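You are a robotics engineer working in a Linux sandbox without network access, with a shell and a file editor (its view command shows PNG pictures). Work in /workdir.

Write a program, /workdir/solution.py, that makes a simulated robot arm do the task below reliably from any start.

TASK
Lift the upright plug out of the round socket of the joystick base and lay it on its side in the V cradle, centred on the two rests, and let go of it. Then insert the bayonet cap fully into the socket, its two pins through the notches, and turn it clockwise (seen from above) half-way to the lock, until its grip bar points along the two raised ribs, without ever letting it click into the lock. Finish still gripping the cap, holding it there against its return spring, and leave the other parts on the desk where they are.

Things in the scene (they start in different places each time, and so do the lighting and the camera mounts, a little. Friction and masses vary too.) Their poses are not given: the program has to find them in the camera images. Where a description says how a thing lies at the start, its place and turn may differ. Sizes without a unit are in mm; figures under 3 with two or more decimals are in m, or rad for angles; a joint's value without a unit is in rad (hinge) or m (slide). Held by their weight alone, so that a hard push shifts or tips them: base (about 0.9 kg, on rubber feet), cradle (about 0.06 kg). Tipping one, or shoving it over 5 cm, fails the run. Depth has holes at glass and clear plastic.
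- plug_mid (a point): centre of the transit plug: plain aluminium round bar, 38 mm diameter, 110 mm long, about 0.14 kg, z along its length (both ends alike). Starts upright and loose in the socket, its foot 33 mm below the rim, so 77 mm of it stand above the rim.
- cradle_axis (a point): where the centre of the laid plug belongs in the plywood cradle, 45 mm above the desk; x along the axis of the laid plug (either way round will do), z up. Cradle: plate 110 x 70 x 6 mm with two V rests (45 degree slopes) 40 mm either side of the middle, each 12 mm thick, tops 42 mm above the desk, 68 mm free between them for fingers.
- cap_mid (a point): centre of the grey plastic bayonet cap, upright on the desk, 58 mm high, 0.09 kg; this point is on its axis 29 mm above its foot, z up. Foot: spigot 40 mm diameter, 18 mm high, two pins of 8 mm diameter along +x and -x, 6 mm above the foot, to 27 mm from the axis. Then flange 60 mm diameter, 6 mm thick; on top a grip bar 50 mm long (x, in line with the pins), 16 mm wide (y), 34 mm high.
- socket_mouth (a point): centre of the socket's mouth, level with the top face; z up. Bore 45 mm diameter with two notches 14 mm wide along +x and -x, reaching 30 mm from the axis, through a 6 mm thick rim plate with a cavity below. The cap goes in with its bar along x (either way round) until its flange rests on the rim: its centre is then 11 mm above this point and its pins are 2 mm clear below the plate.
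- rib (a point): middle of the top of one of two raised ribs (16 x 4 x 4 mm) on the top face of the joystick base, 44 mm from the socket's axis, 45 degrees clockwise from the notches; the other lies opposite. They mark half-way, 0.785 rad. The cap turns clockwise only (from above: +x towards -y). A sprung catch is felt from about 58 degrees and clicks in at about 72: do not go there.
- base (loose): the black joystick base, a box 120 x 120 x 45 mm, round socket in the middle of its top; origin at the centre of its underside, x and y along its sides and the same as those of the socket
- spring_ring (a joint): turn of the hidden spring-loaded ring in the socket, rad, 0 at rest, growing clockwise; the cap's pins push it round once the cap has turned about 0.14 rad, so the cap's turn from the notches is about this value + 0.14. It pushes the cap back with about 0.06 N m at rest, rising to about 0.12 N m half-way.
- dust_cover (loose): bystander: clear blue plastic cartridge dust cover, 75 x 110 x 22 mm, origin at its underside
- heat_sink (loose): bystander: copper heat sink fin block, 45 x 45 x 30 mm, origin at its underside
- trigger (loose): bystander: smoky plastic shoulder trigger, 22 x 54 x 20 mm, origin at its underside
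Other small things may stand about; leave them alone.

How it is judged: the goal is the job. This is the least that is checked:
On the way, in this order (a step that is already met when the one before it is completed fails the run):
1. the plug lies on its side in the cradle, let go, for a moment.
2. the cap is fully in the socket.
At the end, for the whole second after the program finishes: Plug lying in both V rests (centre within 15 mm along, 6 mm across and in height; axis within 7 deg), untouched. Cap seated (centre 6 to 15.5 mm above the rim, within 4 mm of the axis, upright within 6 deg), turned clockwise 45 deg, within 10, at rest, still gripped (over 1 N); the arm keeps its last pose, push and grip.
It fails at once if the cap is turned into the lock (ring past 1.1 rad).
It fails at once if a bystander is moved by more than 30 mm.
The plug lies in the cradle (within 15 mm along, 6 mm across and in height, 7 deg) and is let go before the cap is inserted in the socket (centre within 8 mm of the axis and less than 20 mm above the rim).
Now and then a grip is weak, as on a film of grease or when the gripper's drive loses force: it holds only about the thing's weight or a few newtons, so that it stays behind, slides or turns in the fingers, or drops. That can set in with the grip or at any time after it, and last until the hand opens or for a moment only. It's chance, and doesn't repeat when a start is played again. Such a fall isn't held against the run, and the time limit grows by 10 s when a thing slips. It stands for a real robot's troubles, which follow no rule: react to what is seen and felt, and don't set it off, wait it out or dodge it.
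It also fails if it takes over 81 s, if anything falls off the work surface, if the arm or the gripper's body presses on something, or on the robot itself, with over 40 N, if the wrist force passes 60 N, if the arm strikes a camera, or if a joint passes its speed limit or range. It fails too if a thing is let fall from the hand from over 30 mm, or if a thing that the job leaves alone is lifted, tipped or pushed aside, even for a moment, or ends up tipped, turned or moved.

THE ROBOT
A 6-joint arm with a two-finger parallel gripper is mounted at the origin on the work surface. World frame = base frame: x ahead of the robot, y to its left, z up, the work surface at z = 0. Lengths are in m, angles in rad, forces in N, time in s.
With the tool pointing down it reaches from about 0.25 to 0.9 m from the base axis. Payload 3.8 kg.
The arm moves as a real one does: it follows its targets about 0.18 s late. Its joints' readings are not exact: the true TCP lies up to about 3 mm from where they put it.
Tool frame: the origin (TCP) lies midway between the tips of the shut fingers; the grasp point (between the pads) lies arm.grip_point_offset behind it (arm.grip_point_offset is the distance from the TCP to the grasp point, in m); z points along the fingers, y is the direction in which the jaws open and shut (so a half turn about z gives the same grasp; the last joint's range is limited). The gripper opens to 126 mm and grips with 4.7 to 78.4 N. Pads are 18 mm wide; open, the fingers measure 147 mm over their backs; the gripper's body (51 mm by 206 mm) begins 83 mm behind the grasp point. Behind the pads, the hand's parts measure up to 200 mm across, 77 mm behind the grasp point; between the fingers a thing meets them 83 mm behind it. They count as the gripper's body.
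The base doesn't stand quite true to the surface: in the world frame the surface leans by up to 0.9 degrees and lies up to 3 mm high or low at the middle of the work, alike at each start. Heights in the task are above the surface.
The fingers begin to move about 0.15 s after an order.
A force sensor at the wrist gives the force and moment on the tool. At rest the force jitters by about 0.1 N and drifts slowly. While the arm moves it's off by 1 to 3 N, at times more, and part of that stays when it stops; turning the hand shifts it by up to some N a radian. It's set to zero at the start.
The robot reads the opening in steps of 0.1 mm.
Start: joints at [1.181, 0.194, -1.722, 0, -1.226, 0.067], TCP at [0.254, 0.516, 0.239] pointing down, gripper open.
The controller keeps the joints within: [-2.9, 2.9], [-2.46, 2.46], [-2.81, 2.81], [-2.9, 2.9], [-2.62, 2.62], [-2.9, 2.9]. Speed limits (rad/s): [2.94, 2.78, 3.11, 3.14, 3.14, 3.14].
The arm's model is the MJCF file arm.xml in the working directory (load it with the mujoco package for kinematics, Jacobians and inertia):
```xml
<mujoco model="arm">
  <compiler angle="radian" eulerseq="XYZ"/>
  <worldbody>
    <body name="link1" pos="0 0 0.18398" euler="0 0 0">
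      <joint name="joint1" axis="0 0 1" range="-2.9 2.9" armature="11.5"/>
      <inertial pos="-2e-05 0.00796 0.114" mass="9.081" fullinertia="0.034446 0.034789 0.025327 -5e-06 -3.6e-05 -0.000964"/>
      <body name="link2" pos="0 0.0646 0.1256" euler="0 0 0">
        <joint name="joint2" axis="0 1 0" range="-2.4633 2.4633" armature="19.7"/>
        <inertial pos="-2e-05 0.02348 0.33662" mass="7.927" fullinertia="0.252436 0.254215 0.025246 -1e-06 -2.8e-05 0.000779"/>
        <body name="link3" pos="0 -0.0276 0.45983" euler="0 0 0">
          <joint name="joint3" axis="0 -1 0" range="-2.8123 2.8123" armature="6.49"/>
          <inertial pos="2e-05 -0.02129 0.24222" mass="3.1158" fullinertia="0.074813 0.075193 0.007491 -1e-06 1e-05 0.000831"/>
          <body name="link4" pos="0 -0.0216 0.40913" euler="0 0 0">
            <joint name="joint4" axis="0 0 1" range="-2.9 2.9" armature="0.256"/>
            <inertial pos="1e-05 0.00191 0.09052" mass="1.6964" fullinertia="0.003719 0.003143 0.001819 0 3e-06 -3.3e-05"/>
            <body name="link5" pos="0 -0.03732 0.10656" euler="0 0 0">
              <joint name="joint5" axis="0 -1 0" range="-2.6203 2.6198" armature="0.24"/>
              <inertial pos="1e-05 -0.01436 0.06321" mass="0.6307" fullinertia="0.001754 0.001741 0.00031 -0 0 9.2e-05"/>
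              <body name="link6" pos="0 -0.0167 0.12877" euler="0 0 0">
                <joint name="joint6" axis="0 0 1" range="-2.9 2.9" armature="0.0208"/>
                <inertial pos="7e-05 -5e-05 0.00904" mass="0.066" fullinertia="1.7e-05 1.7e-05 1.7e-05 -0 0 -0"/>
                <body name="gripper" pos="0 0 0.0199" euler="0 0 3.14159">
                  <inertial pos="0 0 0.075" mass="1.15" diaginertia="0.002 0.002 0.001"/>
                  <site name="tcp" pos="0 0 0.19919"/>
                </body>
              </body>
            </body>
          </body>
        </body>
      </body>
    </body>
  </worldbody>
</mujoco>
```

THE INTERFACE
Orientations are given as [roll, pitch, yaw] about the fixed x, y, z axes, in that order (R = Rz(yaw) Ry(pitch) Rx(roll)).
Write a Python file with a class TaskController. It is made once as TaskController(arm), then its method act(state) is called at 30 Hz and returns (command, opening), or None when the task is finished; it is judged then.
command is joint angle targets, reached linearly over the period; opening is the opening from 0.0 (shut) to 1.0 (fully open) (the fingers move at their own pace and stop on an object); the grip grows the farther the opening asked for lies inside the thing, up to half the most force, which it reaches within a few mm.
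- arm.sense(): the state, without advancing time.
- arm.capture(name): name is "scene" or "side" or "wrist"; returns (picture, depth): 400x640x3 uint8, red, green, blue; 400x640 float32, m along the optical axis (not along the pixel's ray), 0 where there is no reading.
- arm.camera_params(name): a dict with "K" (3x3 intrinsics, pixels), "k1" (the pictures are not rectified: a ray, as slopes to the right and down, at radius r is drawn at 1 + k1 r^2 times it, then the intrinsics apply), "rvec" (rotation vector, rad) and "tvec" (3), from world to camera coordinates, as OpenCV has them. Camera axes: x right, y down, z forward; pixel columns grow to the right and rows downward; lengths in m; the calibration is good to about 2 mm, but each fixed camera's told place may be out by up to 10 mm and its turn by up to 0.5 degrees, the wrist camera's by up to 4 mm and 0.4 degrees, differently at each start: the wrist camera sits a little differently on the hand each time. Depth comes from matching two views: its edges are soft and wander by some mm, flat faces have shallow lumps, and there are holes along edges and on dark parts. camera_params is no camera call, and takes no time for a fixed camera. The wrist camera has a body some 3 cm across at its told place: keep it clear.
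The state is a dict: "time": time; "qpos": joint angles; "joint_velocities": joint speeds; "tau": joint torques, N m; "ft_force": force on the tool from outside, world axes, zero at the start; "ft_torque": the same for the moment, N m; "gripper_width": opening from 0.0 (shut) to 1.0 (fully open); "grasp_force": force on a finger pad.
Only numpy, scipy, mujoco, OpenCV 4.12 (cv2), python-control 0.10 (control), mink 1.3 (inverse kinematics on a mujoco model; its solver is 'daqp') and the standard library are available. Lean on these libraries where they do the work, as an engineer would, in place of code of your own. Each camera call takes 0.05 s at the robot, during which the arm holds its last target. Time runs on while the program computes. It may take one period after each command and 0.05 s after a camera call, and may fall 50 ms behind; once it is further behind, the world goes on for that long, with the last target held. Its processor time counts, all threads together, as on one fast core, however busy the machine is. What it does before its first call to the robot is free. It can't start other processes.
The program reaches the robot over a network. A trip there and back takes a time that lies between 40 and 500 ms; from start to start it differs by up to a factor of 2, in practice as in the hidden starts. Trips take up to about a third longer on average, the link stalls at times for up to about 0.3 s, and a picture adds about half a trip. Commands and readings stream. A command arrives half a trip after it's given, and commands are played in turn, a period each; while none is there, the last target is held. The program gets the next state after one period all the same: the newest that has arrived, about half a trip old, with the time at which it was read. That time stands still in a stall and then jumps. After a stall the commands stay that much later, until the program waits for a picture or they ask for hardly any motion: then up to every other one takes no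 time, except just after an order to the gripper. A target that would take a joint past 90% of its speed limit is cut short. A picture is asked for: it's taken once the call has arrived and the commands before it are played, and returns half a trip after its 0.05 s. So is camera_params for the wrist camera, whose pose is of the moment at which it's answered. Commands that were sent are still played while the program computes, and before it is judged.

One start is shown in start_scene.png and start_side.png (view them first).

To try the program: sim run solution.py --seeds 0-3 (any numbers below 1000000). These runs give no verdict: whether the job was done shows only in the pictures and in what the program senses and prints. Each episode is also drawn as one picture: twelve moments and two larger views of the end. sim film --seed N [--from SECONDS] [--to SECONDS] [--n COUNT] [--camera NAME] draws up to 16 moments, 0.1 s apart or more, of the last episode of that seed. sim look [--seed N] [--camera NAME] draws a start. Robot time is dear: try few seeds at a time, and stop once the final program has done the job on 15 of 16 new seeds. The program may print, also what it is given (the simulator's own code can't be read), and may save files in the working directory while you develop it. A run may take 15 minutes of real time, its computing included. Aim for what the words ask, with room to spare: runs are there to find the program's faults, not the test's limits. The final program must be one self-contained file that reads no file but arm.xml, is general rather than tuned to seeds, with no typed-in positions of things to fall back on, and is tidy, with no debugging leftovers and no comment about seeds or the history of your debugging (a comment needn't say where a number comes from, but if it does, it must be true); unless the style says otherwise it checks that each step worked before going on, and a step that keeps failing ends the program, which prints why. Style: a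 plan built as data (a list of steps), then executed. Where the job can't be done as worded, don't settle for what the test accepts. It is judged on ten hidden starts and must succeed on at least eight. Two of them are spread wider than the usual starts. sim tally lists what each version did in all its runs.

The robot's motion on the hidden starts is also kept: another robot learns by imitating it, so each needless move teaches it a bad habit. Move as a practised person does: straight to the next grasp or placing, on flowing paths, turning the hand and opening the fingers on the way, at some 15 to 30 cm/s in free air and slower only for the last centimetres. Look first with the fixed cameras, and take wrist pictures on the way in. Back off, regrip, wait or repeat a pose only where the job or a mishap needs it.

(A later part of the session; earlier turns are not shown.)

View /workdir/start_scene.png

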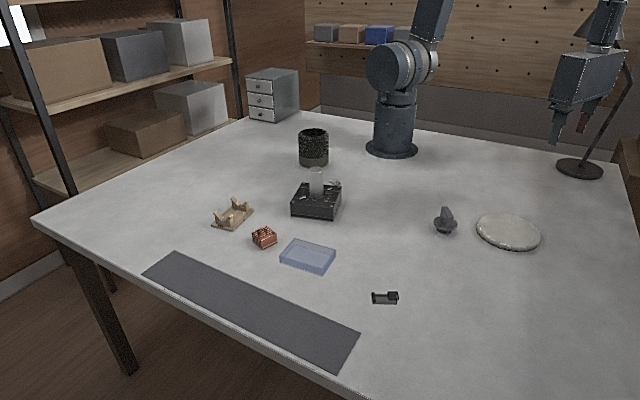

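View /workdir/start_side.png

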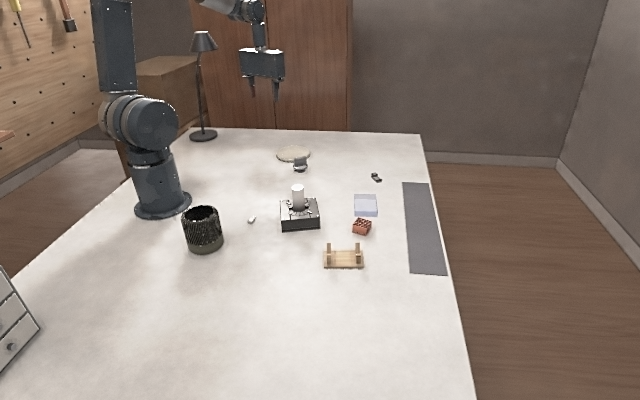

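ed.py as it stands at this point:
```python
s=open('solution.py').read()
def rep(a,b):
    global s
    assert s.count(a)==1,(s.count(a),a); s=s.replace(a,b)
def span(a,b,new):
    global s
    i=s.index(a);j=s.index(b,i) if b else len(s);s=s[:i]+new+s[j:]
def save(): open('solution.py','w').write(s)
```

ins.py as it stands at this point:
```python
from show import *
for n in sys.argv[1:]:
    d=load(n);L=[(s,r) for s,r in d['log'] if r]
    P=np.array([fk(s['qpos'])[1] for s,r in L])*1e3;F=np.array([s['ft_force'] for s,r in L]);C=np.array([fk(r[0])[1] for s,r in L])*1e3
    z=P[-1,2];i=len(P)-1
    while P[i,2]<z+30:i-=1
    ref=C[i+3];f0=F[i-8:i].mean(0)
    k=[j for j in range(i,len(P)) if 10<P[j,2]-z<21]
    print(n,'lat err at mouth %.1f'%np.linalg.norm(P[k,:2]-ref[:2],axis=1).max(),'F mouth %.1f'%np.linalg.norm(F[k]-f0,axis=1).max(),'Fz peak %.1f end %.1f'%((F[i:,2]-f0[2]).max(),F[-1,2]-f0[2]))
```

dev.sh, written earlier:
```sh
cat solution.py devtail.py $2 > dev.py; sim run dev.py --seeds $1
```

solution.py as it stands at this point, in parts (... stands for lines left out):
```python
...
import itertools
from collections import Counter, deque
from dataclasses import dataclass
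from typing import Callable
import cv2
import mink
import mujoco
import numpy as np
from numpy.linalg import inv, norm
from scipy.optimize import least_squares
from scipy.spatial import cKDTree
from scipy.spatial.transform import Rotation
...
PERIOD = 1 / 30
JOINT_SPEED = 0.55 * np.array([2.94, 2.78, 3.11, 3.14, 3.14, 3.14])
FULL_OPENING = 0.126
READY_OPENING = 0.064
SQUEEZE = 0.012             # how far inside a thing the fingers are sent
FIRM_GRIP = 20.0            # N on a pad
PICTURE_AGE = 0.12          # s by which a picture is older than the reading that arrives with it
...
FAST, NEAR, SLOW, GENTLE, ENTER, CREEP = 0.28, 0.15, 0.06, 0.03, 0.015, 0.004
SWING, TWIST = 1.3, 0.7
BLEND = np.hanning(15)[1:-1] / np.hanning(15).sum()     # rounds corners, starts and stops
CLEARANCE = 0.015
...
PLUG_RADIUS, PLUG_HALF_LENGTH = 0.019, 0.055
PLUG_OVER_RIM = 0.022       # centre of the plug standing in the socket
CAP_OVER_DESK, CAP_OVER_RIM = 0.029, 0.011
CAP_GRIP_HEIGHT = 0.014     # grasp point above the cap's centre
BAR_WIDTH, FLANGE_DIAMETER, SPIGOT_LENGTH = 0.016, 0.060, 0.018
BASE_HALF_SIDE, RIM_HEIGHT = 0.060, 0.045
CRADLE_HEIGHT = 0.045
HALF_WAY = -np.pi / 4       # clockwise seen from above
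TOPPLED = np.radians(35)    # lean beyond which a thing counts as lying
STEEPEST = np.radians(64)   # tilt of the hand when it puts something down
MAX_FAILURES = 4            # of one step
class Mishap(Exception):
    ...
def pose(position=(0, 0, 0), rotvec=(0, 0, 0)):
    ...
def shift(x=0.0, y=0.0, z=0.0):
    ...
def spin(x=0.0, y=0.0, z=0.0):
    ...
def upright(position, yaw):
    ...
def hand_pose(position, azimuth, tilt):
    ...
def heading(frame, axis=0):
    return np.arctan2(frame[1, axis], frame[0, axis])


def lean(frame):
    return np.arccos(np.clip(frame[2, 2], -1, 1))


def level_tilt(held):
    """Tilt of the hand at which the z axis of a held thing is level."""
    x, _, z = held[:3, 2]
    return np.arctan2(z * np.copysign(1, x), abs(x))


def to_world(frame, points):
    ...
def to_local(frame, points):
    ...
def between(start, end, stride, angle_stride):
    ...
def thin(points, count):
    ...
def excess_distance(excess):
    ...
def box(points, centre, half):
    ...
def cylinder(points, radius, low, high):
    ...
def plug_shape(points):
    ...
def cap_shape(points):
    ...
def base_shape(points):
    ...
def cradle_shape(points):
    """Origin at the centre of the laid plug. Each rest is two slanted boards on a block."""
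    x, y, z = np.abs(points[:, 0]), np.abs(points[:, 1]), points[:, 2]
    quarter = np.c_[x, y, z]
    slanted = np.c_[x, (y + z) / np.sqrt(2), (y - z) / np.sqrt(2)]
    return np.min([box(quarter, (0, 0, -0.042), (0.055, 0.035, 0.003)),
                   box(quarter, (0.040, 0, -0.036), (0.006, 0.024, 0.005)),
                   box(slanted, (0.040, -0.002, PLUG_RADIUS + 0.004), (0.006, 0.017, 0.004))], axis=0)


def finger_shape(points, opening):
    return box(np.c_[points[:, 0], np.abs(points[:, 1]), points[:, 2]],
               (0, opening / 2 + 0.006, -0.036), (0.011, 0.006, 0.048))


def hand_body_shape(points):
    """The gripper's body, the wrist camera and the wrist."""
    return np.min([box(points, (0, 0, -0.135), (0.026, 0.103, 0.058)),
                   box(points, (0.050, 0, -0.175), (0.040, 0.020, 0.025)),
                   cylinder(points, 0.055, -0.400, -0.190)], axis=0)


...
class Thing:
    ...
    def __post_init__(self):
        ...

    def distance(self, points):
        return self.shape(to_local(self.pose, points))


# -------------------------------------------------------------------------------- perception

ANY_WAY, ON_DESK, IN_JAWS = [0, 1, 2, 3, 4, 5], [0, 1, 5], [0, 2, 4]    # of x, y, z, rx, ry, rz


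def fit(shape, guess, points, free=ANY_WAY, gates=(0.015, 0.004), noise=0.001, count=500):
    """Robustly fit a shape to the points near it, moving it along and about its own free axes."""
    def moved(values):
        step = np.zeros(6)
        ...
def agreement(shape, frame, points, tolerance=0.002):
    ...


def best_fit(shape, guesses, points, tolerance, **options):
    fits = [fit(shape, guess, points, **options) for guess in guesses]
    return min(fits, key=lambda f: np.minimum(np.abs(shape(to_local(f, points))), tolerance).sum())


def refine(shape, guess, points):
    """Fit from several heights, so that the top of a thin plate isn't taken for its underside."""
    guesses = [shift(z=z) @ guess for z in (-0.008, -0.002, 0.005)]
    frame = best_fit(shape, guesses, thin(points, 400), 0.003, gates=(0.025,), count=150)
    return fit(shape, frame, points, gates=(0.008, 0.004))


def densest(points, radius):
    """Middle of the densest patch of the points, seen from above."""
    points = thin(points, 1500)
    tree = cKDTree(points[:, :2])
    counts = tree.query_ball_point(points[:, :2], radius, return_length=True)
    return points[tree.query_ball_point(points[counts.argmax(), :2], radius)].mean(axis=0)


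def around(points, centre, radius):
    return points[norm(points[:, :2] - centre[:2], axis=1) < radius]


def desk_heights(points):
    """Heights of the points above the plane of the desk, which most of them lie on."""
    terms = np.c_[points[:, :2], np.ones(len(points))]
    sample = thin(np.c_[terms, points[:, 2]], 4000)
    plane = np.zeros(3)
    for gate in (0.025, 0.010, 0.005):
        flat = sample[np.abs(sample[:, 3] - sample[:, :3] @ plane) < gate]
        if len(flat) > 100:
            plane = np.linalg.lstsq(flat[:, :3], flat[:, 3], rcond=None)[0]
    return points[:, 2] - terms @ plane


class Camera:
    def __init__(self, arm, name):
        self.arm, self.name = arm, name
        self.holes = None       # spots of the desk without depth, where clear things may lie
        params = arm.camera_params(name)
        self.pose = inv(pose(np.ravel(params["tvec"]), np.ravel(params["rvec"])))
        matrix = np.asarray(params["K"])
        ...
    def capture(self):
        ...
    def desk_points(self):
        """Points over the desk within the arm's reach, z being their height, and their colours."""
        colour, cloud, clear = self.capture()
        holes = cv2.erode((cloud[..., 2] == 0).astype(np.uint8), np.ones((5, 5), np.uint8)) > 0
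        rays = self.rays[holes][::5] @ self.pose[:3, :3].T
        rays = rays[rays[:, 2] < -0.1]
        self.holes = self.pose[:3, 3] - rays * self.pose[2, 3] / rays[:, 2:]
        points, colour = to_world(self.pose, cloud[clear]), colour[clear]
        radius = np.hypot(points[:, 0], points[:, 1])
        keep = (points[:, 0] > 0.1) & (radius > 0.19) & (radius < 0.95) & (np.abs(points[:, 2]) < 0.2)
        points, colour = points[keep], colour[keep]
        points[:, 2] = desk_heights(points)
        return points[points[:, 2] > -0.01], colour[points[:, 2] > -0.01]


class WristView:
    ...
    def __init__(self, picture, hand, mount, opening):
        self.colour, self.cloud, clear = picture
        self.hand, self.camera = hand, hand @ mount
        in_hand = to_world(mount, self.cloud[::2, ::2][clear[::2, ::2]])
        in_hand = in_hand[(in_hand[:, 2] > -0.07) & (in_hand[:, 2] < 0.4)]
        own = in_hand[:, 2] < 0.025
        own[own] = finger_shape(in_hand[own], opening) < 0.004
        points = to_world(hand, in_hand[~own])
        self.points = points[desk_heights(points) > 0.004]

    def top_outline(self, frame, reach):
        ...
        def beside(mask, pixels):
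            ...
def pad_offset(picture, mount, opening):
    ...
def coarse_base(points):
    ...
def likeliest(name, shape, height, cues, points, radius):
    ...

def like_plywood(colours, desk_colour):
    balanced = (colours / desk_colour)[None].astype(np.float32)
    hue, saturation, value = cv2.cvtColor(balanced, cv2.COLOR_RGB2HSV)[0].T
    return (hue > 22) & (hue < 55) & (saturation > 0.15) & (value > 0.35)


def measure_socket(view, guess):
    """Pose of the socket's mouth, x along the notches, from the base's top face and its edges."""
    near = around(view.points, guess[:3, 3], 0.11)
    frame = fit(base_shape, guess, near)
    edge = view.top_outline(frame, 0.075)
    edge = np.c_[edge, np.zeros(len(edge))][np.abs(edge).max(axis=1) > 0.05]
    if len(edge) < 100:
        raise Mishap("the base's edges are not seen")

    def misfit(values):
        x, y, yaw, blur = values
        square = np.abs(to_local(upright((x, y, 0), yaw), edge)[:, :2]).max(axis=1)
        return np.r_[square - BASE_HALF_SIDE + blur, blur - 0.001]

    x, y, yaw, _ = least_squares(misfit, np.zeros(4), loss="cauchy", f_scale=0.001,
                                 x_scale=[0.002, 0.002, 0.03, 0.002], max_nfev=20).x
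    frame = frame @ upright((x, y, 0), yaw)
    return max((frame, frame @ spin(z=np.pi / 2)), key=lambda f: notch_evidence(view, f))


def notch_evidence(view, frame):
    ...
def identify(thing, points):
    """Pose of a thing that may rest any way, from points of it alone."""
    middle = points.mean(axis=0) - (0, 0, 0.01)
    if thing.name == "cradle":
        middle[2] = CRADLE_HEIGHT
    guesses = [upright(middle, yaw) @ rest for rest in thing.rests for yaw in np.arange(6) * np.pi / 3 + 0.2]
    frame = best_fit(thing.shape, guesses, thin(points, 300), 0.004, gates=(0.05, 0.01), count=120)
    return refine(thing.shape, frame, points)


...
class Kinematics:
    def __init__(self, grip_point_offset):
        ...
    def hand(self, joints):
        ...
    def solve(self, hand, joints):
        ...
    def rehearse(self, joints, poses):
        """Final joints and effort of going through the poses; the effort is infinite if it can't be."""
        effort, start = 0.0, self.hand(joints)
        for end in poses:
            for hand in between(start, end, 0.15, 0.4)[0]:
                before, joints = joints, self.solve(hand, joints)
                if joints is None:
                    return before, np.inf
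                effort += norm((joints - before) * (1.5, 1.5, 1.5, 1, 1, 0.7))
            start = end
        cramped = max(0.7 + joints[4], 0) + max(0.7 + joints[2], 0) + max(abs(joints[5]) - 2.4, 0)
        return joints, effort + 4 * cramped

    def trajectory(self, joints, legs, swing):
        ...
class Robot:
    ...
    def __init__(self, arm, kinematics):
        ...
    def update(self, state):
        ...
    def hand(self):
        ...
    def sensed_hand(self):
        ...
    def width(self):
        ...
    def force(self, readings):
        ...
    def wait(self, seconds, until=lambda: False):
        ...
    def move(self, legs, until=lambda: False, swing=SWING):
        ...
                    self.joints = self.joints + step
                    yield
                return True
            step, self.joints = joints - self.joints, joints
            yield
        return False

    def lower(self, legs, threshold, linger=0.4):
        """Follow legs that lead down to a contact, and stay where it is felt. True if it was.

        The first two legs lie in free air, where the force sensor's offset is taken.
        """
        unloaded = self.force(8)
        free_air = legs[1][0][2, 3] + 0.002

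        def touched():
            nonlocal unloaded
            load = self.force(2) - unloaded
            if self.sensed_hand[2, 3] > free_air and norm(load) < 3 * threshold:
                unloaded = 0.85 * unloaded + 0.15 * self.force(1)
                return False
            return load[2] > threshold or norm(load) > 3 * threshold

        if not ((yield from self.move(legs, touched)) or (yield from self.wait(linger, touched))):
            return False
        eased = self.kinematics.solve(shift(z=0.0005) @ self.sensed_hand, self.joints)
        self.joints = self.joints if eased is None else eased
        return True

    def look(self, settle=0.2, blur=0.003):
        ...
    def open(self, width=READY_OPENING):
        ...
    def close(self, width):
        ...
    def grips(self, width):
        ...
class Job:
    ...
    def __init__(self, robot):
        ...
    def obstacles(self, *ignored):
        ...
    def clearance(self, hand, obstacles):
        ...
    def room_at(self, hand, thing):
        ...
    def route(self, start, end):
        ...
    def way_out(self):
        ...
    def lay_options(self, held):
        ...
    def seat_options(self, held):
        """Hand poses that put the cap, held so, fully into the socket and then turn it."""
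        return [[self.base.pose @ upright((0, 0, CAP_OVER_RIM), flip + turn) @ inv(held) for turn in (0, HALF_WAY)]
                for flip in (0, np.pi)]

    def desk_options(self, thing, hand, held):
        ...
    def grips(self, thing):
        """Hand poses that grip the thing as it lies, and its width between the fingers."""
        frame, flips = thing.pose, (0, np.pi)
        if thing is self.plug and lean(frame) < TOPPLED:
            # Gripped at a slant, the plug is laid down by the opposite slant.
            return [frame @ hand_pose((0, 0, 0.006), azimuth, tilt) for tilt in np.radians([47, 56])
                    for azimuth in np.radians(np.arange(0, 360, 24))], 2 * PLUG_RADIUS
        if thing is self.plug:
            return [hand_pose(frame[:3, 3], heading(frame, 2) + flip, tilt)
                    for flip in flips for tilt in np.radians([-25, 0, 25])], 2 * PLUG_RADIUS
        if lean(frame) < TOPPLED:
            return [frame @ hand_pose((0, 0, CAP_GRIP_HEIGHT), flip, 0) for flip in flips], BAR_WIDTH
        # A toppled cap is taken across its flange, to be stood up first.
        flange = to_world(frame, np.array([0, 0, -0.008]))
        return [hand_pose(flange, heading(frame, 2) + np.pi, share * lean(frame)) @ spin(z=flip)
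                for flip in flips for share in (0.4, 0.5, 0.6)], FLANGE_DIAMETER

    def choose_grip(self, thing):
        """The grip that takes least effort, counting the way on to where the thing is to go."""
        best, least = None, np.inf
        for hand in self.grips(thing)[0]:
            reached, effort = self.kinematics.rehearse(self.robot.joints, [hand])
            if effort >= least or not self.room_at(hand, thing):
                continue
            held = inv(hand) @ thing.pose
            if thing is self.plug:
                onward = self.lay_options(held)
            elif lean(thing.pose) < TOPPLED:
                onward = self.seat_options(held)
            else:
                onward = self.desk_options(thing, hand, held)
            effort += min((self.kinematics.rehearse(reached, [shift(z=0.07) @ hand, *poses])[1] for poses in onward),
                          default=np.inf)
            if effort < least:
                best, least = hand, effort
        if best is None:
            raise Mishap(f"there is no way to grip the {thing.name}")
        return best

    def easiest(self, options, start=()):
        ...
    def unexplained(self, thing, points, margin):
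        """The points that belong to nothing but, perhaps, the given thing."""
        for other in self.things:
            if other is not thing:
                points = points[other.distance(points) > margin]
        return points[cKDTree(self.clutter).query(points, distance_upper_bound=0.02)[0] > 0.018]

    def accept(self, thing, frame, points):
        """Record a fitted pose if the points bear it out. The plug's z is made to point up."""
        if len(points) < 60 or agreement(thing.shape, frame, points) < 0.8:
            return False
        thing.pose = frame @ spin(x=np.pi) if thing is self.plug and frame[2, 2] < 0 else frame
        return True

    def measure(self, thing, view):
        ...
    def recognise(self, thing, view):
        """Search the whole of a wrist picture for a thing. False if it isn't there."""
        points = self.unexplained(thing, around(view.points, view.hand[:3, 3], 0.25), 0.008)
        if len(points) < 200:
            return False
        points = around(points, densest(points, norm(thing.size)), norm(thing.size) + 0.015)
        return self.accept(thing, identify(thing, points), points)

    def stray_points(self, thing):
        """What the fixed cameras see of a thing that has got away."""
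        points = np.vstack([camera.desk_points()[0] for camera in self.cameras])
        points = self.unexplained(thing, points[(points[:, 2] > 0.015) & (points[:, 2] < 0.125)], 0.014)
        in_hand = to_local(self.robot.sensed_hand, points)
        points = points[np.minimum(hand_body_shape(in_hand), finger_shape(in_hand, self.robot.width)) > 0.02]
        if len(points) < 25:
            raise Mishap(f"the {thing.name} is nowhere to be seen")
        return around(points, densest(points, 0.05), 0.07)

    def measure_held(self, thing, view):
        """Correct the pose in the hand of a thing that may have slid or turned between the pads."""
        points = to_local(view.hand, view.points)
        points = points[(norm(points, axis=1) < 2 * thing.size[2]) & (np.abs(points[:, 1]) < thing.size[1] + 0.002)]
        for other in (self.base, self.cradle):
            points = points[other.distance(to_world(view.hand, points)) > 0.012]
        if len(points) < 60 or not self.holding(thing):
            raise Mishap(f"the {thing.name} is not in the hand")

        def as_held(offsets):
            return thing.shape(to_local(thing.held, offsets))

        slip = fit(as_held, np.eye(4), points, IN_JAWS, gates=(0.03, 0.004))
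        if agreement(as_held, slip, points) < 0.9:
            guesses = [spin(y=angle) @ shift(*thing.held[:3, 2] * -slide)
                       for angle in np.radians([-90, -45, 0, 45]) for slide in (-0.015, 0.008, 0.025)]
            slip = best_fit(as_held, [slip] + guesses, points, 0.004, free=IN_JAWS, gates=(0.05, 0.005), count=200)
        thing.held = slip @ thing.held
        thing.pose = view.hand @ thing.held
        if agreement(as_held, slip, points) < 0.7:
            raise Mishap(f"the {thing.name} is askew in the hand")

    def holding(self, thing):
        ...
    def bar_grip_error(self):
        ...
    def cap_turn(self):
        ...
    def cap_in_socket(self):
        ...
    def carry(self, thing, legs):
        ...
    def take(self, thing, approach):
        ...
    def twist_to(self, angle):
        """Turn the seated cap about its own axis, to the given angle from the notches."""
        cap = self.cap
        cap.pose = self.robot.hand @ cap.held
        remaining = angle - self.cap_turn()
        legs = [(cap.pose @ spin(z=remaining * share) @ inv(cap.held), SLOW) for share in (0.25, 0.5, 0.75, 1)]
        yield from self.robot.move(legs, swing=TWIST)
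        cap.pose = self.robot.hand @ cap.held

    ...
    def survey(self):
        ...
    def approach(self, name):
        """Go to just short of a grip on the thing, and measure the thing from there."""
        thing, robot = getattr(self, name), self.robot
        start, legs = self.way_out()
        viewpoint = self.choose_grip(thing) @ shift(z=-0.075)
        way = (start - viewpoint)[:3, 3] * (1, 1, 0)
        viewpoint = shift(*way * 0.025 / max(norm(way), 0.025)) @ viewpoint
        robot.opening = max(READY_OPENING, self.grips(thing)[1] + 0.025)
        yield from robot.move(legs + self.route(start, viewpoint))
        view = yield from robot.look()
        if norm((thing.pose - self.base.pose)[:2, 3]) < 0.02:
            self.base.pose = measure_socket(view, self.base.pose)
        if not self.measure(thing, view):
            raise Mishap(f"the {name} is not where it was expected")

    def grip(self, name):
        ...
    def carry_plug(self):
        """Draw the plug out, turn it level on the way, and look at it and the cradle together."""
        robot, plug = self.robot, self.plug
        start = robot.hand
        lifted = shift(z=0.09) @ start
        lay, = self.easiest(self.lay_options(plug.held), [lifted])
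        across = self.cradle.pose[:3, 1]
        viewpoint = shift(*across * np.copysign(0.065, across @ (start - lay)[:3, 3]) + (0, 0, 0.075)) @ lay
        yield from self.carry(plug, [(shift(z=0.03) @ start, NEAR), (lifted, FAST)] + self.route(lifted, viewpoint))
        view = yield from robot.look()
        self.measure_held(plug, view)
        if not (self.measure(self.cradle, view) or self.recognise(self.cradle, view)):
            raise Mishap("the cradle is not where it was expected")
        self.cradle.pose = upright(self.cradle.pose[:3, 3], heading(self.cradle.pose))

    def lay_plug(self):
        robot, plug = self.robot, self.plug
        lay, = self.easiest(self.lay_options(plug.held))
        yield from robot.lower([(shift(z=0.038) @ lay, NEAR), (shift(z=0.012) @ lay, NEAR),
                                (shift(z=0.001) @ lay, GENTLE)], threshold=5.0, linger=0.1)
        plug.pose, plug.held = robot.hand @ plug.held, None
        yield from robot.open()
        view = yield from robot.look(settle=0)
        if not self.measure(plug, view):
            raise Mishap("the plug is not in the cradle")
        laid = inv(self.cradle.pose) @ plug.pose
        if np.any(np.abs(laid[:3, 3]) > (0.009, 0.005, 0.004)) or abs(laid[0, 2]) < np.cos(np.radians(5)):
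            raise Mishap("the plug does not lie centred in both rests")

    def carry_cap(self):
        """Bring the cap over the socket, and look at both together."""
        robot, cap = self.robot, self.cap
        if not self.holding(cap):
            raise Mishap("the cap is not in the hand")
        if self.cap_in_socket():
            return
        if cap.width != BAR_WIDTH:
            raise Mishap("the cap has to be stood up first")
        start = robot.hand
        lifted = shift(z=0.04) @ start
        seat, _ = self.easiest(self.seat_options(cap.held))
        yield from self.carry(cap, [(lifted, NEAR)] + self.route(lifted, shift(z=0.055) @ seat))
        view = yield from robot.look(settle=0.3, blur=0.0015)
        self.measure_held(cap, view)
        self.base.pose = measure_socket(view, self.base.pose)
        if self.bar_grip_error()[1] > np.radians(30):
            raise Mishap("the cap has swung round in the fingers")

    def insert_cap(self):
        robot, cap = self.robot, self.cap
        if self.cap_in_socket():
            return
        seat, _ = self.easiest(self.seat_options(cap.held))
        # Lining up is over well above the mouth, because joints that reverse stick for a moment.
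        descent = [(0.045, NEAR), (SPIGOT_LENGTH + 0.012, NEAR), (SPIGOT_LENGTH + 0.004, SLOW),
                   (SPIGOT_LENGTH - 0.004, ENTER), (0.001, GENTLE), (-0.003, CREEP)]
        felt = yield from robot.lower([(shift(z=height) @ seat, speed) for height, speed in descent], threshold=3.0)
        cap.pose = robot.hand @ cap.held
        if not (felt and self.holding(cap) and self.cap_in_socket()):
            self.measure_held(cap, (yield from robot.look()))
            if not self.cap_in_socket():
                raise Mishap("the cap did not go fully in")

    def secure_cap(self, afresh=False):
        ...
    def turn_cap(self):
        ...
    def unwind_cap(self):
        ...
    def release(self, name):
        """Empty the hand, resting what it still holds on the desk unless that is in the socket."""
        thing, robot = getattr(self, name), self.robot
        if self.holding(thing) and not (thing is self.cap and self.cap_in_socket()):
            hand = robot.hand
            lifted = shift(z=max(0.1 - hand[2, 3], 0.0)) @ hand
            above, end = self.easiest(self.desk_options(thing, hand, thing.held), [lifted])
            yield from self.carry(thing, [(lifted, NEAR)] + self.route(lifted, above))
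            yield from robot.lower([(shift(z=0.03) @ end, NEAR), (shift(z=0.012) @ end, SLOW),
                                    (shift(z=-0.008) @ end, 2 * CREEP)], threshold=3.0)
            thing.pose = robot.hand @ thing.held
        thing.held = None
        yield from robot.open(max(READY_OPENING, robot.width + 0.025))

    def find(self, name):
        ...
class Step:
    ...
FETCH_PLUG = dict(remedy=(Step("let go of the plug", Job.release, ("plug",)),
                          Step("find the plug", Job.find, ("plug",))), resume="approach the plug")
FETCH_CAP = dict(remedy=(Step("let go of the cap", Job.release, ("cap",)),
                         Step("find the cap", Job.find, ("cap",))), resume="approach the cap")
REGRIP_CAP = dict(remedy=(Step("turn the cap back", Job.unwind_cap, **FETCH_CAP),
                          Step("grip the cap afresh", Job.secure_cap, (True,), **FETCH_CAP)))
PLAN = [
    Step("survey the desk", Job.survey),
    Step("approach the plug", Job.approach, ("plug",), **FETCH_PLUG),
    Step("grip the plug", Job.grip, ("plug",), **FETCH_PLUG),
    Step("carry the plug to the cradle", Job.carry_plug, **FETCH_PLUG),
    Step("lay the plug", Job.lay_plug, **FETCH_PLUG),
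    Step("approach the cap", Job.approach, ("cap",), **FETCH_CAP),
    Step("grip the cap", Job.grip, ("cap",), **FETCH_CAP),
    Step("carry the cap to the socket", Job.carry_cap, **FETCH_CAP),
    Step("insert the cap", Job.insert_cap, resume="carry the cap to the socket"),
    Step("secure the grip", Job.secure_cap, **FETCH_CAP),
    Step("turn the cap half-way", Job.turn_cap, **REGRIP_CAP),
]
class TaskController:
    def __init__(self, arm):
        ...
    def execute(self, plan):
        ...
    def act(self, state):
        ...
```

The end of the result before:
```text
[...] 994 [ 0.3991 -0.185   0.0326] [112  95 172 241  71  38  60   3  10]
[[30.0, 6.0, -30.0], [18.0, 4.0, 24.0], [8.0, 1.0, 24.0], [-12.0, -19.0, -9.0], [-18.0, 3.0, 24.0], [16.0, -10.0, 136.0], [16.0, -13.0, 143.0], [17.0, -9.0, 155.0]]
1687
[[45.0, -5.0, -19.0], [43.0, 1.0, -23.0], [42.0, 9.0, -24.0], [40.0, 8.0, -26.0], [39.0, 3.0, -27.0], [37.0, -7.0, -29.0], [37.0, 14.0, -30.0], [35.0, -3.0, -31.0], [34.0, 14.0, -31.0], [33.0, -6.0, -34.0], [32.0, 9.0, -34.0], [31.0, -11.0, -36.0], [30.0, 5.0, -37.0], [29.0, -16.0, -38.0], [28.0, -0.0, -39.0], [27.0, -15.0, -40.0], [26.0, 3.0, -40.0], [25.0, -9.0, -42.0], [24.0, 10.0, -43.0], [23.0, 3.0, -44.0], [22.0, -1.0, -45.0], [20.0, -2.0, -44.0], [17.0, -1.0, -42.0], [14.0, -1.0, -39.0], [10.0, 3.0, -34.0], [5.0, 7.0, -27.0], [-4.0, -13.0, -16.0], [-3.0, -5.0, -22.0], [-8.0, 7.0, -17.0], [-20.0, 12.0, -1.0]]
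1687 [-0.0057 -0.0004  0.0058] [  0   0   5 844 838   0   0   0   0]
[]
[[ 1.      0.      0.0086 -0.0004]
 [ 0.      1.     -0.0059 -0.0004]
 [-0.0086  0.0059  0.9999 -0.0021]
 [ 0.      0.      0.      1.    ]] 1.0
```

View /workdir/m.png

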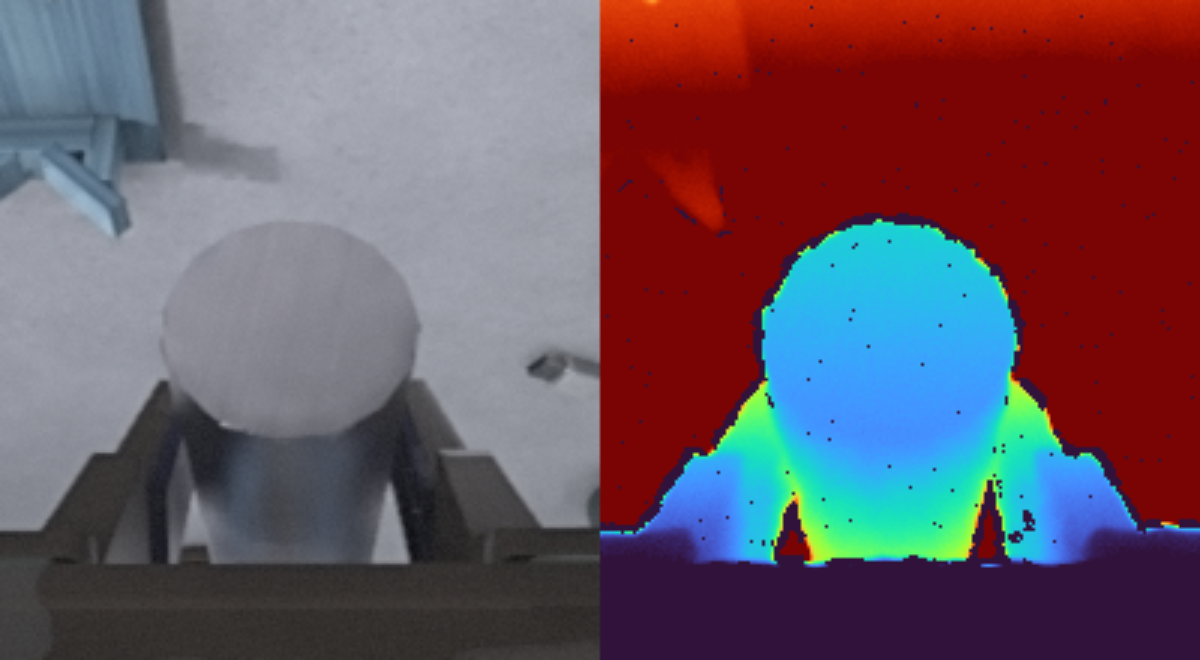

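```bash
cd /workdir; python - <<'E'
from ed import *
# in-hand fit
rep('''        thing.held = slip @ thing.held
        thing.pose = view.hand @ thing.held
        if agreement(as_held, slip, points) < 0.7:''','''        thing.held = slip @ thing.held
        thing.pose = view.hand @ thing.held
        if agreement(thing.shape, thing.held, points) < 0.7:''')
# fingers with knuckles
span("def finger_shape","def hand_body_shape",'''def finger_shape(points, opening):
    outward = np.c_[points[:, 0], np.abs(points[:, 1]) - opening / 2, points[:, 2]]
    return np.minimum(box(outward, (0, 0.006, -0.036), (0.011, 0.006, 0.048)),
                      box(outward, (0, 0.009, -0.060), (0.013, 0.009, 0.024)))


''')
# desk plane
span("def desk_heights","class Camera",'''def desk_plane(points):
    """Height of the desk, which most of the points lie on, as a function of points."""
    sample = thin(points, 4000)
    terms = np.c_[sample[:, :2], np.ones(len(sample))]
    plane = np.zeros(3)
    for gate in (0.025, 0.010, 0.005):
        flat = np.abs(sample[:, 2] - terms @ plane) < gate
        if flat.sum() > 100:
            plane = np.linalg.lstsq(terms[flat], sample[flat, 2], rcond=None)[0]
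    return lambda where: where[..., :2] @ plane[:2] + plane[2]


''')
rep("points[:, 2] = desk_heights(points)","points[:, 2] -= desk_plane(points)(points)")
rep("        self.points = points[desk_heights(points) > 0.004]\n","        self.desk = desk_plane(points)\n        self.points = points[points[:, 2] - self.desk(points) > 0.004]\n")
span("def refine(","def densest",'''def refine(shape, guess, points, resting_height):
    """Fit from several heights, so that the top of a thin plate isn't taken for its underside."""
    resting = fit(shape, shift(z=resting_height - guess[2, 3]) @ guess, points, ON_DESK, (0.025,), count=150)
    guesses = [resting, guess, shift(z=-0.005) @ guess]
    frame = best_fit(shape, guesses, thin(points, 400), 0.003, gates=(0.02,), count=150)
    return fit(shape, frame, points, gates=(0.008, 0.004))


''')
rep("box(quarter, (0, 0, -0.042), (0.055, 0.035, 0.003))","box(quarter, (0, 0, -0.049), (0.055, 0.035, 0.010))")
rep('''Each rest is two slanted boards on a block."""''','''Each rest is two slanted boards on a block.

    The plate is carried on below the desk, so that a fit finds only its top.
    """''')
rep('''    frame = best_fit(thing.shape, guesses, thin(points, 300), 0.004, gates=(0.05, 0.01), count=120)
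    return refine(thing.shape, frame, points)
''','''    return best_fit(thing.shape, guesses, thin(points, 300), 0.004, gates=(0.05, 0.01), count=120)
''')
span("    def accept(","    def stray_points",'''    def accept(self, thing, guess, points, view):
        """Fit the thing and record its pose if the points bear it out. The plug's z is made to point up."""
        frame = refine(thing.shape, guess, points, view.desk(guess[:3, 3]) + thing.size[2])
        if len(points) < 60 or agreement(thing.shape, frame, points) < 0.8:
            return False
        thing.pose = frame @ spin(x=np.pi) if thing is self.plug and frame[2, 2] < 0 else frame
        return True

    def measure(self, thing, view):
        """Correct the pose of a thing that is about where it is expected. False if it isn't there."""
        points = self.unexplained(thing, view.points[thing.distance(view.points) < 0.025], 0.008)
        return self.accept(thing, thing.pose, points, view)

    def recognise(self, thing, view):
        """Search the whole of a wrist picture for a thing. False if it isn't there."""
        points = self.unexplained(thing, around(view.points, view.hand[:3, 3], 0.25), 0.008)
        points = points[finger_shape(to_local(view.hand, points), self.robot.width) > 0.01]
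        if len(points) < 200:
            return False
        points = around(points, densest(points, norm(thing.size)), norm(thing.size) + 0.015)
        return self.accept(thing, identify(thing, points), points, view)

''')
# socket
rep('''def measure_socket(view, guess):
    """Pose of the socket's mouth, x along the notches, from the base's top face and its edges."""
    near = around(view.points, guess[:3, 3], 0.11)
    frame = fit(base_shape, guess, near)
''','''def measure_socket(view, guess):
    """Pose of the socket's mouth, x along the notches."""
    frame = fit(base_shape, guess, around(view.points, guess[:3, 3], 0.11))
    return max((frame, frame @ spin(z=np.pi / 2)), key=lambda f: notch_evidence(view, f))


def centre_on_edges(view, frame):
    """Sharpen the socket's pose by the outline of the base's top face."""
''')
rep('''    frame = frame @ upright((x, y, 0), yaw)
    return max((frame, frame @ spin(z=np.pi / 2)), key=lambda f: notch_evidence(view, f))
''','''    return frame @ upright((x, y, 0), yaw)
''')
# plumb hand
rep('''def level_tilt(''','''def plumb(hand, held):
    """The hand pose, made plumb about the held thing if it nearly is.

    The wrist joints stick on tiny tilts, which would put the hand out sideways.
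    """
    if np.pi - lean(hand) > np.radians(2.5):
        return hand
    return hand_pose((hand @ held)[:3, 3], heading(hand), 0) @ shift(*-held[:3, 3])


def level_tilt(''')
rep('''        return [[self.base.pose @ upright((0, 0, CAP_OVER_RIM), flip + turn) @ inv(held) for turn in (0, HALF_WAY)]
                for flip in (0, np.pi)]''','''        return [[plumb(self.base.pose @ upright((0, 0, CAP_OVER_RIM), flip + turn) @ inv(held), held)
                 for turn in (0, HALF_WAY)] for flip in (0, np.pi)]''')
rep("return [frame @ hand_pose((0, 0, CAP_GRIP_HEIGHT), flip, 0) for flip in flips], BAR_WIDTH",
 "return [plumb(frame @ hand_pose((0, 0, CAP_GRIP_HEIGHT), flip, 0), np.eye(4)) for flip in flips], BAR_WIDTH")
rep('''        legs = [(cap.pose @ spin(z=remaining * share) @ inv(cap.held), SLOW) for share in (0.25, 0.5, 0.75, 1)]
''','''        axis = shift(*cap.pose[:3, 3])
        legs = [(axis @ spin(z=remaining * share) @ inv(axis) @ self.robot.hand, SLOW) for share in (0.25, 0.5, 0.75, 1)]
''')
span("    def lower(","    def look(",'''    def lower(self, legs, threshold, probe=0.0):
        """Follow legs that lead down to a contact, and stay where it is felt. True if it was.

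        The first two legs lie in free air, where the force sensor's offset is taken. If nothing
        is felt at the end of the last, the hand creeps on by at most the probe distance.
        """
        unloaded = self.force(8)
        free_air = legs[1][0][2, 3] + 0.002

        def touched():
            nonlocal unloaded
            load = self.force(2) - unloaded
            if self.sensed_hand[2, 3] > free_air and norm(load) < 3 * threshold:
                unloaded = 0.85 * unloaded + 0.15 * self.force(1)
                return False
            return load[2] > threshold or norm(load) > 3 * threshold

        felt = yield from self.move(legs, touched)
        if probe and not felt:
            felt = ((yield from self.wait(0.3, touched))
                    or (yield from self.move([(shift(z=-probe) @ self.hand, CREEP)], touched))
                    or (yield from self.wait(0.3, touched)))
        if felt:
            eased = self.kinematics.solve(shift(z=(self.sensed_hand - self.hand)[2, 3] + 0.0003) @ self.hand, self.joints)
            self.joints = self.joints if eased is None else eased
        return felt

''')
rep("threshold=5.0, linger=0.1)","threshold=5.0)")
rep('''(shift(z=-0.008) @ end, 2 * CREEP)], threshold=3.0)''','''(shift(z=0.005) @ end, GENTLE)], threshold=3.0, probe=0.012)''')
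rep('''(0.001, GENTLE), (-0.003, CREEP)]
        felt = yield from robot.lower([(shift(z=height) @ seat, speed) for height, speed in descent], threshold=3.0)''','''(0, GENTLE)]
        felt = yield from robot.lower([(shift(z=height) @ seat, speed) for height, speed in descent],
                                      threshold=3.0, probe=0.003)''')
rep("max(abs(joints[5]) - 2.4, 0)","max(abs(joints[5]) - 2.65, 0)")
rep("self.kinematics.rehearse(self.robot.joints, [hand])","self.kinematics.rehearse(self.robot.joints, [hand @ VIEWPOINT, hand])")
rep('''ANY_WAY, ON_DESK''','''VIEWPOINT = shift(x=-0.012, z=-0.080)       # from a grip, back to where the thing is looked at
ANY_WAY, ON_DESK''')
rep('''        viewpoint = self.choose_grip(thing) @ shift(z=-0.075)
        way = (start - viewpoint)[:3, 3] * (1, 1, 0)
        viewpoint = shift(*way * 0.025 / max(norm(way), 0.025)) @ viewpoint
''','''        viewpoint = self.choose_grip(thing) @ VIEWPOINT
        viewpoint = viewpoint @ shift(y=np.clip(0.1 * (inv(viewpoint) @ start)[1, 3], -0.02, 0.02))
''')
span("        start = robot.hand\n        lifted = shift(z=0.04)","        if self.bar_grip_error()[1] >",'''        start = shift(z=0.04) @ robot.hand
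        legs = [(start, NEAR)]
        for _ in range(2):
            seat, _ = self.easiest(self.seat_options(cap.held))
            yield from self.carry(cap, legs + self.route(start, shift(z=0.055) @ seat))
            view = yield from robot.look(settle=0.3, blur=0.0015)
            self.measure_held(cap, view)
            self.base.pose = centre_on_edges(view, measure_socket(view, self.base.pose))
            # The camera's errors cancel only if the hand is turned now as it will be in the socket.
            if abs(self.cap_turn()) < np.radians(15):
                break
            start, legs = robot.hand, []
''')
rep('''        self.base.pose = measure_socket(view, self.base.pose)
        yield
''','''        self.base.pose = centre_on_edges(view, fit(base_shape, self.base.pose, view.points))
        yield
''')
save()
s=open('devtail.py').read()
s+='''_ce=centre_on_edges
def centre_on_edges(v,g):
    T=_ce(v,g);_ctl.notes.append(('base',len(_ctl.A.pics)-1,v.camera,T));print('     edges d',_f(inv(g)@T),'vs before',_f(inv(_ctl.job.base.pose)@T));return T
'''
open('devtail.py','w').write(s)
s=open('ins.py').read().replace("    print(n,","    if k: print(n,");open('ins.py','w').write(s)
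E
sh dev.sh 3-8 | tee out.txt | grep -v "done:\|drawn"; python ins.py $(grep -o 'log [0-9]*' out.txt | cut -c5-)
```

```text
seed 3: ran (35.58 s, 0.56 s of it while the program computed)
  peaks (forces smoothed over 0.04 s; joint_speed as a share of its limit): {'wrist_N': 14.73, 'joint_speed': 0.55}
  printed:
         socket d [-1.9  0.7 -1.7] r[-0.3  0.2  0.1] yaw 4 notch 2.1 -2.0
         seen True plug [ 0.511 -0.072  0.066] d [-1.2  0.5 -1.1] r[0.  0.3 0. ] 
         held plug d [-0.7  0.   0.3] r[0.  0.1 0. ]
         seen True cradle [ 0.561 -0.296  0.046] d [-3.2 -1.5  1.4] r[ 0.1  0.3 -2.8] 
         seen True plug [ 0.562 -0.296  0.047] d [ 0.1 -0.7  0.3] r[179.7   0.    0.1] in cradle [0.3 0.7 1.1]
         seen True cap [0.513 0.284 0.026] d [ 1.1  4.  -3. ] r[0.1 0.4 4.1] 
         held cap d [-1.   0.   0.1] r[ 0.  -0.3  0. ]
         socket d [ 0.9 -0.8  2.1] r[-0.1 -0.1 -1.9] yaw 2 notch 1.9 -1.8
         edges d [-0.1 -0.6  0. ] r[ 0. -0.  2.] vs before [ 0.7 -1.4  2.1] r[-0.1 -0.1  0.2]
         held cap d [-0.9  0.   3.7] r[0.  0.7 0. ]
         held cap d [-1.6  0.   2.4] r[ 0.  -0.1  0. ]
         edges d [ 1.2 -1.1  0. ] r[-0.   0.  -0.6] vs before [0.7 0.1 0.3] r[ 0.  -0.2 -0.1]
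     25.4 s  could not turn the cap half-way: the cap is not seated with its bar along the ribs
         held cap d [-1.4  0.  -1.9] r[ 0.  -0.3  0. ]
         edges d [0.3 0.5 0. ] r[-0.  -0.  -2.5] vs before [ 0.3 -1.3 -0.2] r[  0.1   0.1 -11.8]
     29.9 s  could not turn the cap half-way: the cap is not seated with its bar along the ribs
         held cap d [-1.   0.  -0.7] r[0. 0. 0.]
         edges d [ 1.1 -1.3 -0. ] r[-0.  -0.  -0.4] vs before [ 1.5 -0.9  0.2] r[-0.1 -0.2 -0.7]
    the job is done
    end turn -44.0 [ 1.4 -0.5 11.7] r[  0.9  -0.5 136. ] Fz 12.3 log 17852
seed 4: ran (22.92 s, 0.54 s of it while the program computed)
  peaks (forces smoothed over 0.04 s; joint_speed as a share of its limit): {'wrist_N': 11.64, 'joint_speed': 0.44}
  printed:
         socket d [-0.8 -8.1 -5.8] r[ 0.6 -0.2 90.7] yaw 162 notch 2.6 -1.5
         seen True plug [ 0.669 -0.002  0.062] d [ 5.7 -1.3 -5.1] r[-0.2  0.4  0. ] 
         held plug d [-0.8  0.   0.6] r[ 0.  -0.3  0. ]
         seen True cradle [0.467 0.184 0.04 ] d [ 4.3  0.1 -5. ] r[ 0.7  0.4 -1.2] 
         seen True plug [0.468 0.184 0.039] d [-1.8  0.1  0.2] r[-179.5   -0.    -0.4] in cradle [ 0.2 -0.1 -0.8]
         seen True cap [ 0.569 -0.302  0.027] d [ 7.6  1.6 -1.8] r[-0.8  0.   0.4] 
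         held cap d [ 0.   0.  -0.8] r[ 0.  -0.4  0. ]
         socket d [ 3.9 -4.2  0.3] r[ 0.1  0.6 -1.1] yaw 161 notch 2.6 -0.8
         edges d [-1.1 -0.1  0. ] r[-0.  -0.  -0.3] vs before [ 2.8 -4.4  0.4] r[ 0.1  0.6 -1.4]
         held cap d [0.  0.  0.1] r[0.  0.2 0. ]
         edges d [-0.7  1.2  0. ] r[ 0.   0.  -0.4] vs before [0.2 0.2 0.4] r[-0.1  0.   0.3]
    the job is done
    end turn -45.0 [ 0.  -0.1 11.5] r[ -0.3  -0.4 -45. ] Fz 9.4 log 17857
seed 5: ran (22.55 s, 0.47 s of it while the program computed)
  peaks (forces smoothed over 0.04 s; joint_speed as a share of its limit): {'wrist_N': 8.97, 'joint_speed': 0.47}
  printed:
         socket d [ 1.3 -2.  -3.3] r[-0.3  0.1 -2.8] yaw -12 notch 1.7 -1.4
         seen True plug [0.509 0.102 0.064] d [ 1.8  1.4 -2.8] r[ 0.2 -0.7 -0. ] 
         held plug d [-0.2  0.   0.4] r[0.  0.3 0. ]
         seen True cradle [0.365 0.278 0.039] d [ 3.9  3.9 -6. ] r[-0.1 -0.1  0.3] 
         seen True plug [0.366 0.278 0.038] d [-1.5  0.   0.1] r[179.9  -0.    0.6] in cradle [ 0.1 -0.  -0.5]
         seen True cap [ 0.4   -0.182  0.027] d [ 7.4  2.3 -1.7] r[-0.4 -0.3  7.3] 
         held cap d [0.3 0.  0.1] r[ 0.  -0.8  0. ]
         socket d [ 2.8  6.5 -0.8] r[-0.1 -0.3  3.3] yaw -8 notch 1.5 -2.0
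         edges d [0.3 1.  0. ] r[ 0.  -0.  -1.3] vs before [ 3.   7.5 -0.8] r[-0.1 -0.3  2. ]
         held cap d [0.1 0.  0.1] r[0. 0. 0.]
         edges d [ 1.4 -0.9  0. ] r[ 0.  -0.  -0.1] vs before [-0.6  0.   0.2] r[ 0.1  0.2 -0.6]
    the job is done
    end turn -43.9 [ 0.7  0.2 11.4] r[  0.8  -0.6 136.1] Fz 8.3 log 17856
seed 6: ran (24.08 s, 0.52 s of it while the program computed)
  peaks (forces smoothed over 0.04 s; joint_speed as a share of its limit): {'wrist_N': 8.21, 'joint_speed': 0.52}
  printed:
         socket d [-3.  -9.1 -1.4] r[-0.5 -0.4  1.5] yaw -5 notch 2.1 -1.4
         seen True plug [0.536 0.095 0.066] d [-2.7 -9.1 -1.4] r[-0.8 -0.3  0. ] 
         held plug d [-1.3  0.   0.7] r[0.  0.3 0. ]
         seen True cradle [ 0.635 -0.292  0.049] d [ 0.3 -6.1  3.9] r[-0.2 -0.1  0.4] 
         seen True plug [ 0.635 -0.292  0.048] d [-1.5 -0.5  0.3] r[-0.2  0.3  0. ] in cradle [ 0.3  0.5 -0.5]
         seen True cap [0.568 0.335 0.029] d [-4.2  0.4 -0.2] r[-0.2  0.2 -0.4] 
         held cap d [ 0.7  0.  -0.7] r[ 0.  -0.2  0. ]
         socket d [-2.4  4.1  3.2] r[ 0.2  0.5 -0.4] yaw -5 notch 2.1 -1.1
         edges d [ 1.2 -0.   0. ] r[ 0.  -0.   0.1] vs before [-1.2  4.   3.2] r[ 0.2  0.5 -0.3]
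         held cap d [-0.2  0.   0. ] r[0.  0.5 0. ]
         edges d [ 1.8 -1.7  0. ] r[ 0.  -0.  -0.2] vs before [1.  0.4 0. ] r[ 0.1 -0.1 -0. ]
    the job is done
    end turn -44.7 [-0.2  0.1 11.2] r[ -0.   -0.2 135.3] Fz 6.7 log 17855
seed 7: ran (22.9 s, 0.53 s of it while the program computed)
  peaks (forces smoothed over 0.04 s; joint_speed as a share of its limit): {'wrist_N': 7.85, 'joint_speed': 0.53}
  printed:
         socket d [ 6.  -1.6 -2.5] r[-0.1  0.5  1.4] yaw -13 notch 1.3 -1.6
         seen True plug [0.462 0.012 0.065] d [ 7.5 -2.6 -2.3] r[0.  0.8 0. ] 
         held plug d [-1.   0.   0.6] r[ 0. -0.  0.]
         seen True cradle [0.614 0.166 0.045] d [-5.9 -0.6 -0.3] r[-0.3 -0.2  1.5] 
         seen True plug [0.614 0.166 0.043] d [-2.9  0.1 -0.2] r[-179.9   -0.    -0. ] in cradle [ 0.2  0.1 -1.9]
         seen True cap [ 0.577 -0.24   0.031] d [11.2  2.8  2.3] r[-0.3 -0.3 -3.5] 
         held cap d [ 1.   0.  -0.6] r[ 0.  -0.1  0. ]
         socket d [ 0.3 -1.5  2.6] r[-0.5 -0.4 -0. ] yaw -13 notch 1.9 -1.0
         edges d [1.2 0.6 0. ] r[-0.  -0.   0.9] vs before [ 1.5 -1.   2.6] r[-0.5 -0.4  0.9]
         held cap d [0.1 0.  0.1] r[ 0.  -0.2  0. ]
         edges d [ 0.6 -1.8 -0. ] r[-0.  -0.  -0.3] vs before [ 0.5  0.7 -0.1] r[ 0.2 -0.  -0.2]
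    the job is done
    end turn -44.5 [-0.1 -0.2 11.4] r[  0.1  -0.5 135.5] Fz 7.8 log 18991
seed 8: ran (23.84 s, 0.55 s of it while the program computed)
  peaks (forces smoothed over 0.04 s; joint_speed as a share of its limit): {'wrist_N': 9.48, 'joint_speed': 0.54}
  printed:
         socket d [-2.3  1.  -2.9] r[-0.2 -0.6 89.9] yaw 14 notch 1.2 -2.0
         seen True plug [0.497 0.1   0.064] d [ 1.7  2.7 -3.1] r[-0.4 -0.2 -0. ] 
         held plug d [-1.9  0.   0.1] r[0. 0. 0.]
         seen True cradle [ 0.602 -0.338  0.049] d [-2.7  4.7  4.3] r[-0.9 -0.1 -1. ] 
         seen True plug [ 0.603 -0.338  0.048] d [-2.4 -0.4  1.2] r[0.2 0.  0. ] in cradle [ 1.2  0.4 -1.4]
         seen True cap [0.494 0.262 0.028] d [-2.8  3.  -1.2] r[-0.4 -0.2 -1.7] 
         held cap d [-1.9  0.  -1. ] r[ 0.  -0.1  0. ]
         socket d [-1.6  2.4  2.9] r[-0.1  0.4 -1.8] yaw 12 notch 1.7 -0.9
         edges d [ 0.8  0.5 -0. ] r[ 0.  -0.   1.5] vs before [-0.9  2.9  2.9] r[-0.1  0.4 -0.2]
         held cap d [-0.2  0.  -0.1] r[ 0. -0.  0.]
         edges d [ 1.7 -1.4  0. ] r[ 0.   0.  -0.7] vs before [-0.3  0.8 -0.2] r[ 0.2  0.2 -0.6]
    the job is done
    end turn -44.1 [-0.  -0.5 11.1] r[ -0.3  -0.6 135.9] Fz 4.4 log 18994
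6 run
17852 lat err at mouth 0.6 F mouth 1.8 Fz peak 9.5 end 2.5
17857 lat err at mouth 0.5 F mouth 1.2 Fz peak 11.4 end 11.0
17856 lat err at mouth 1.2 F mouth 1.3 Fz peak 10.1 end 10.1
17855 lat err at mouth 1.5 F mouth 1.5 Fz peak 7.4 end 7.1
18991 lat err at mouth 1.4 F mouth 1.4 Fz peak 5.6 end 4.3
18994 lat err at mouth 1.8 F mouth 1.2 Fz peak 9.2 end 5.0
```

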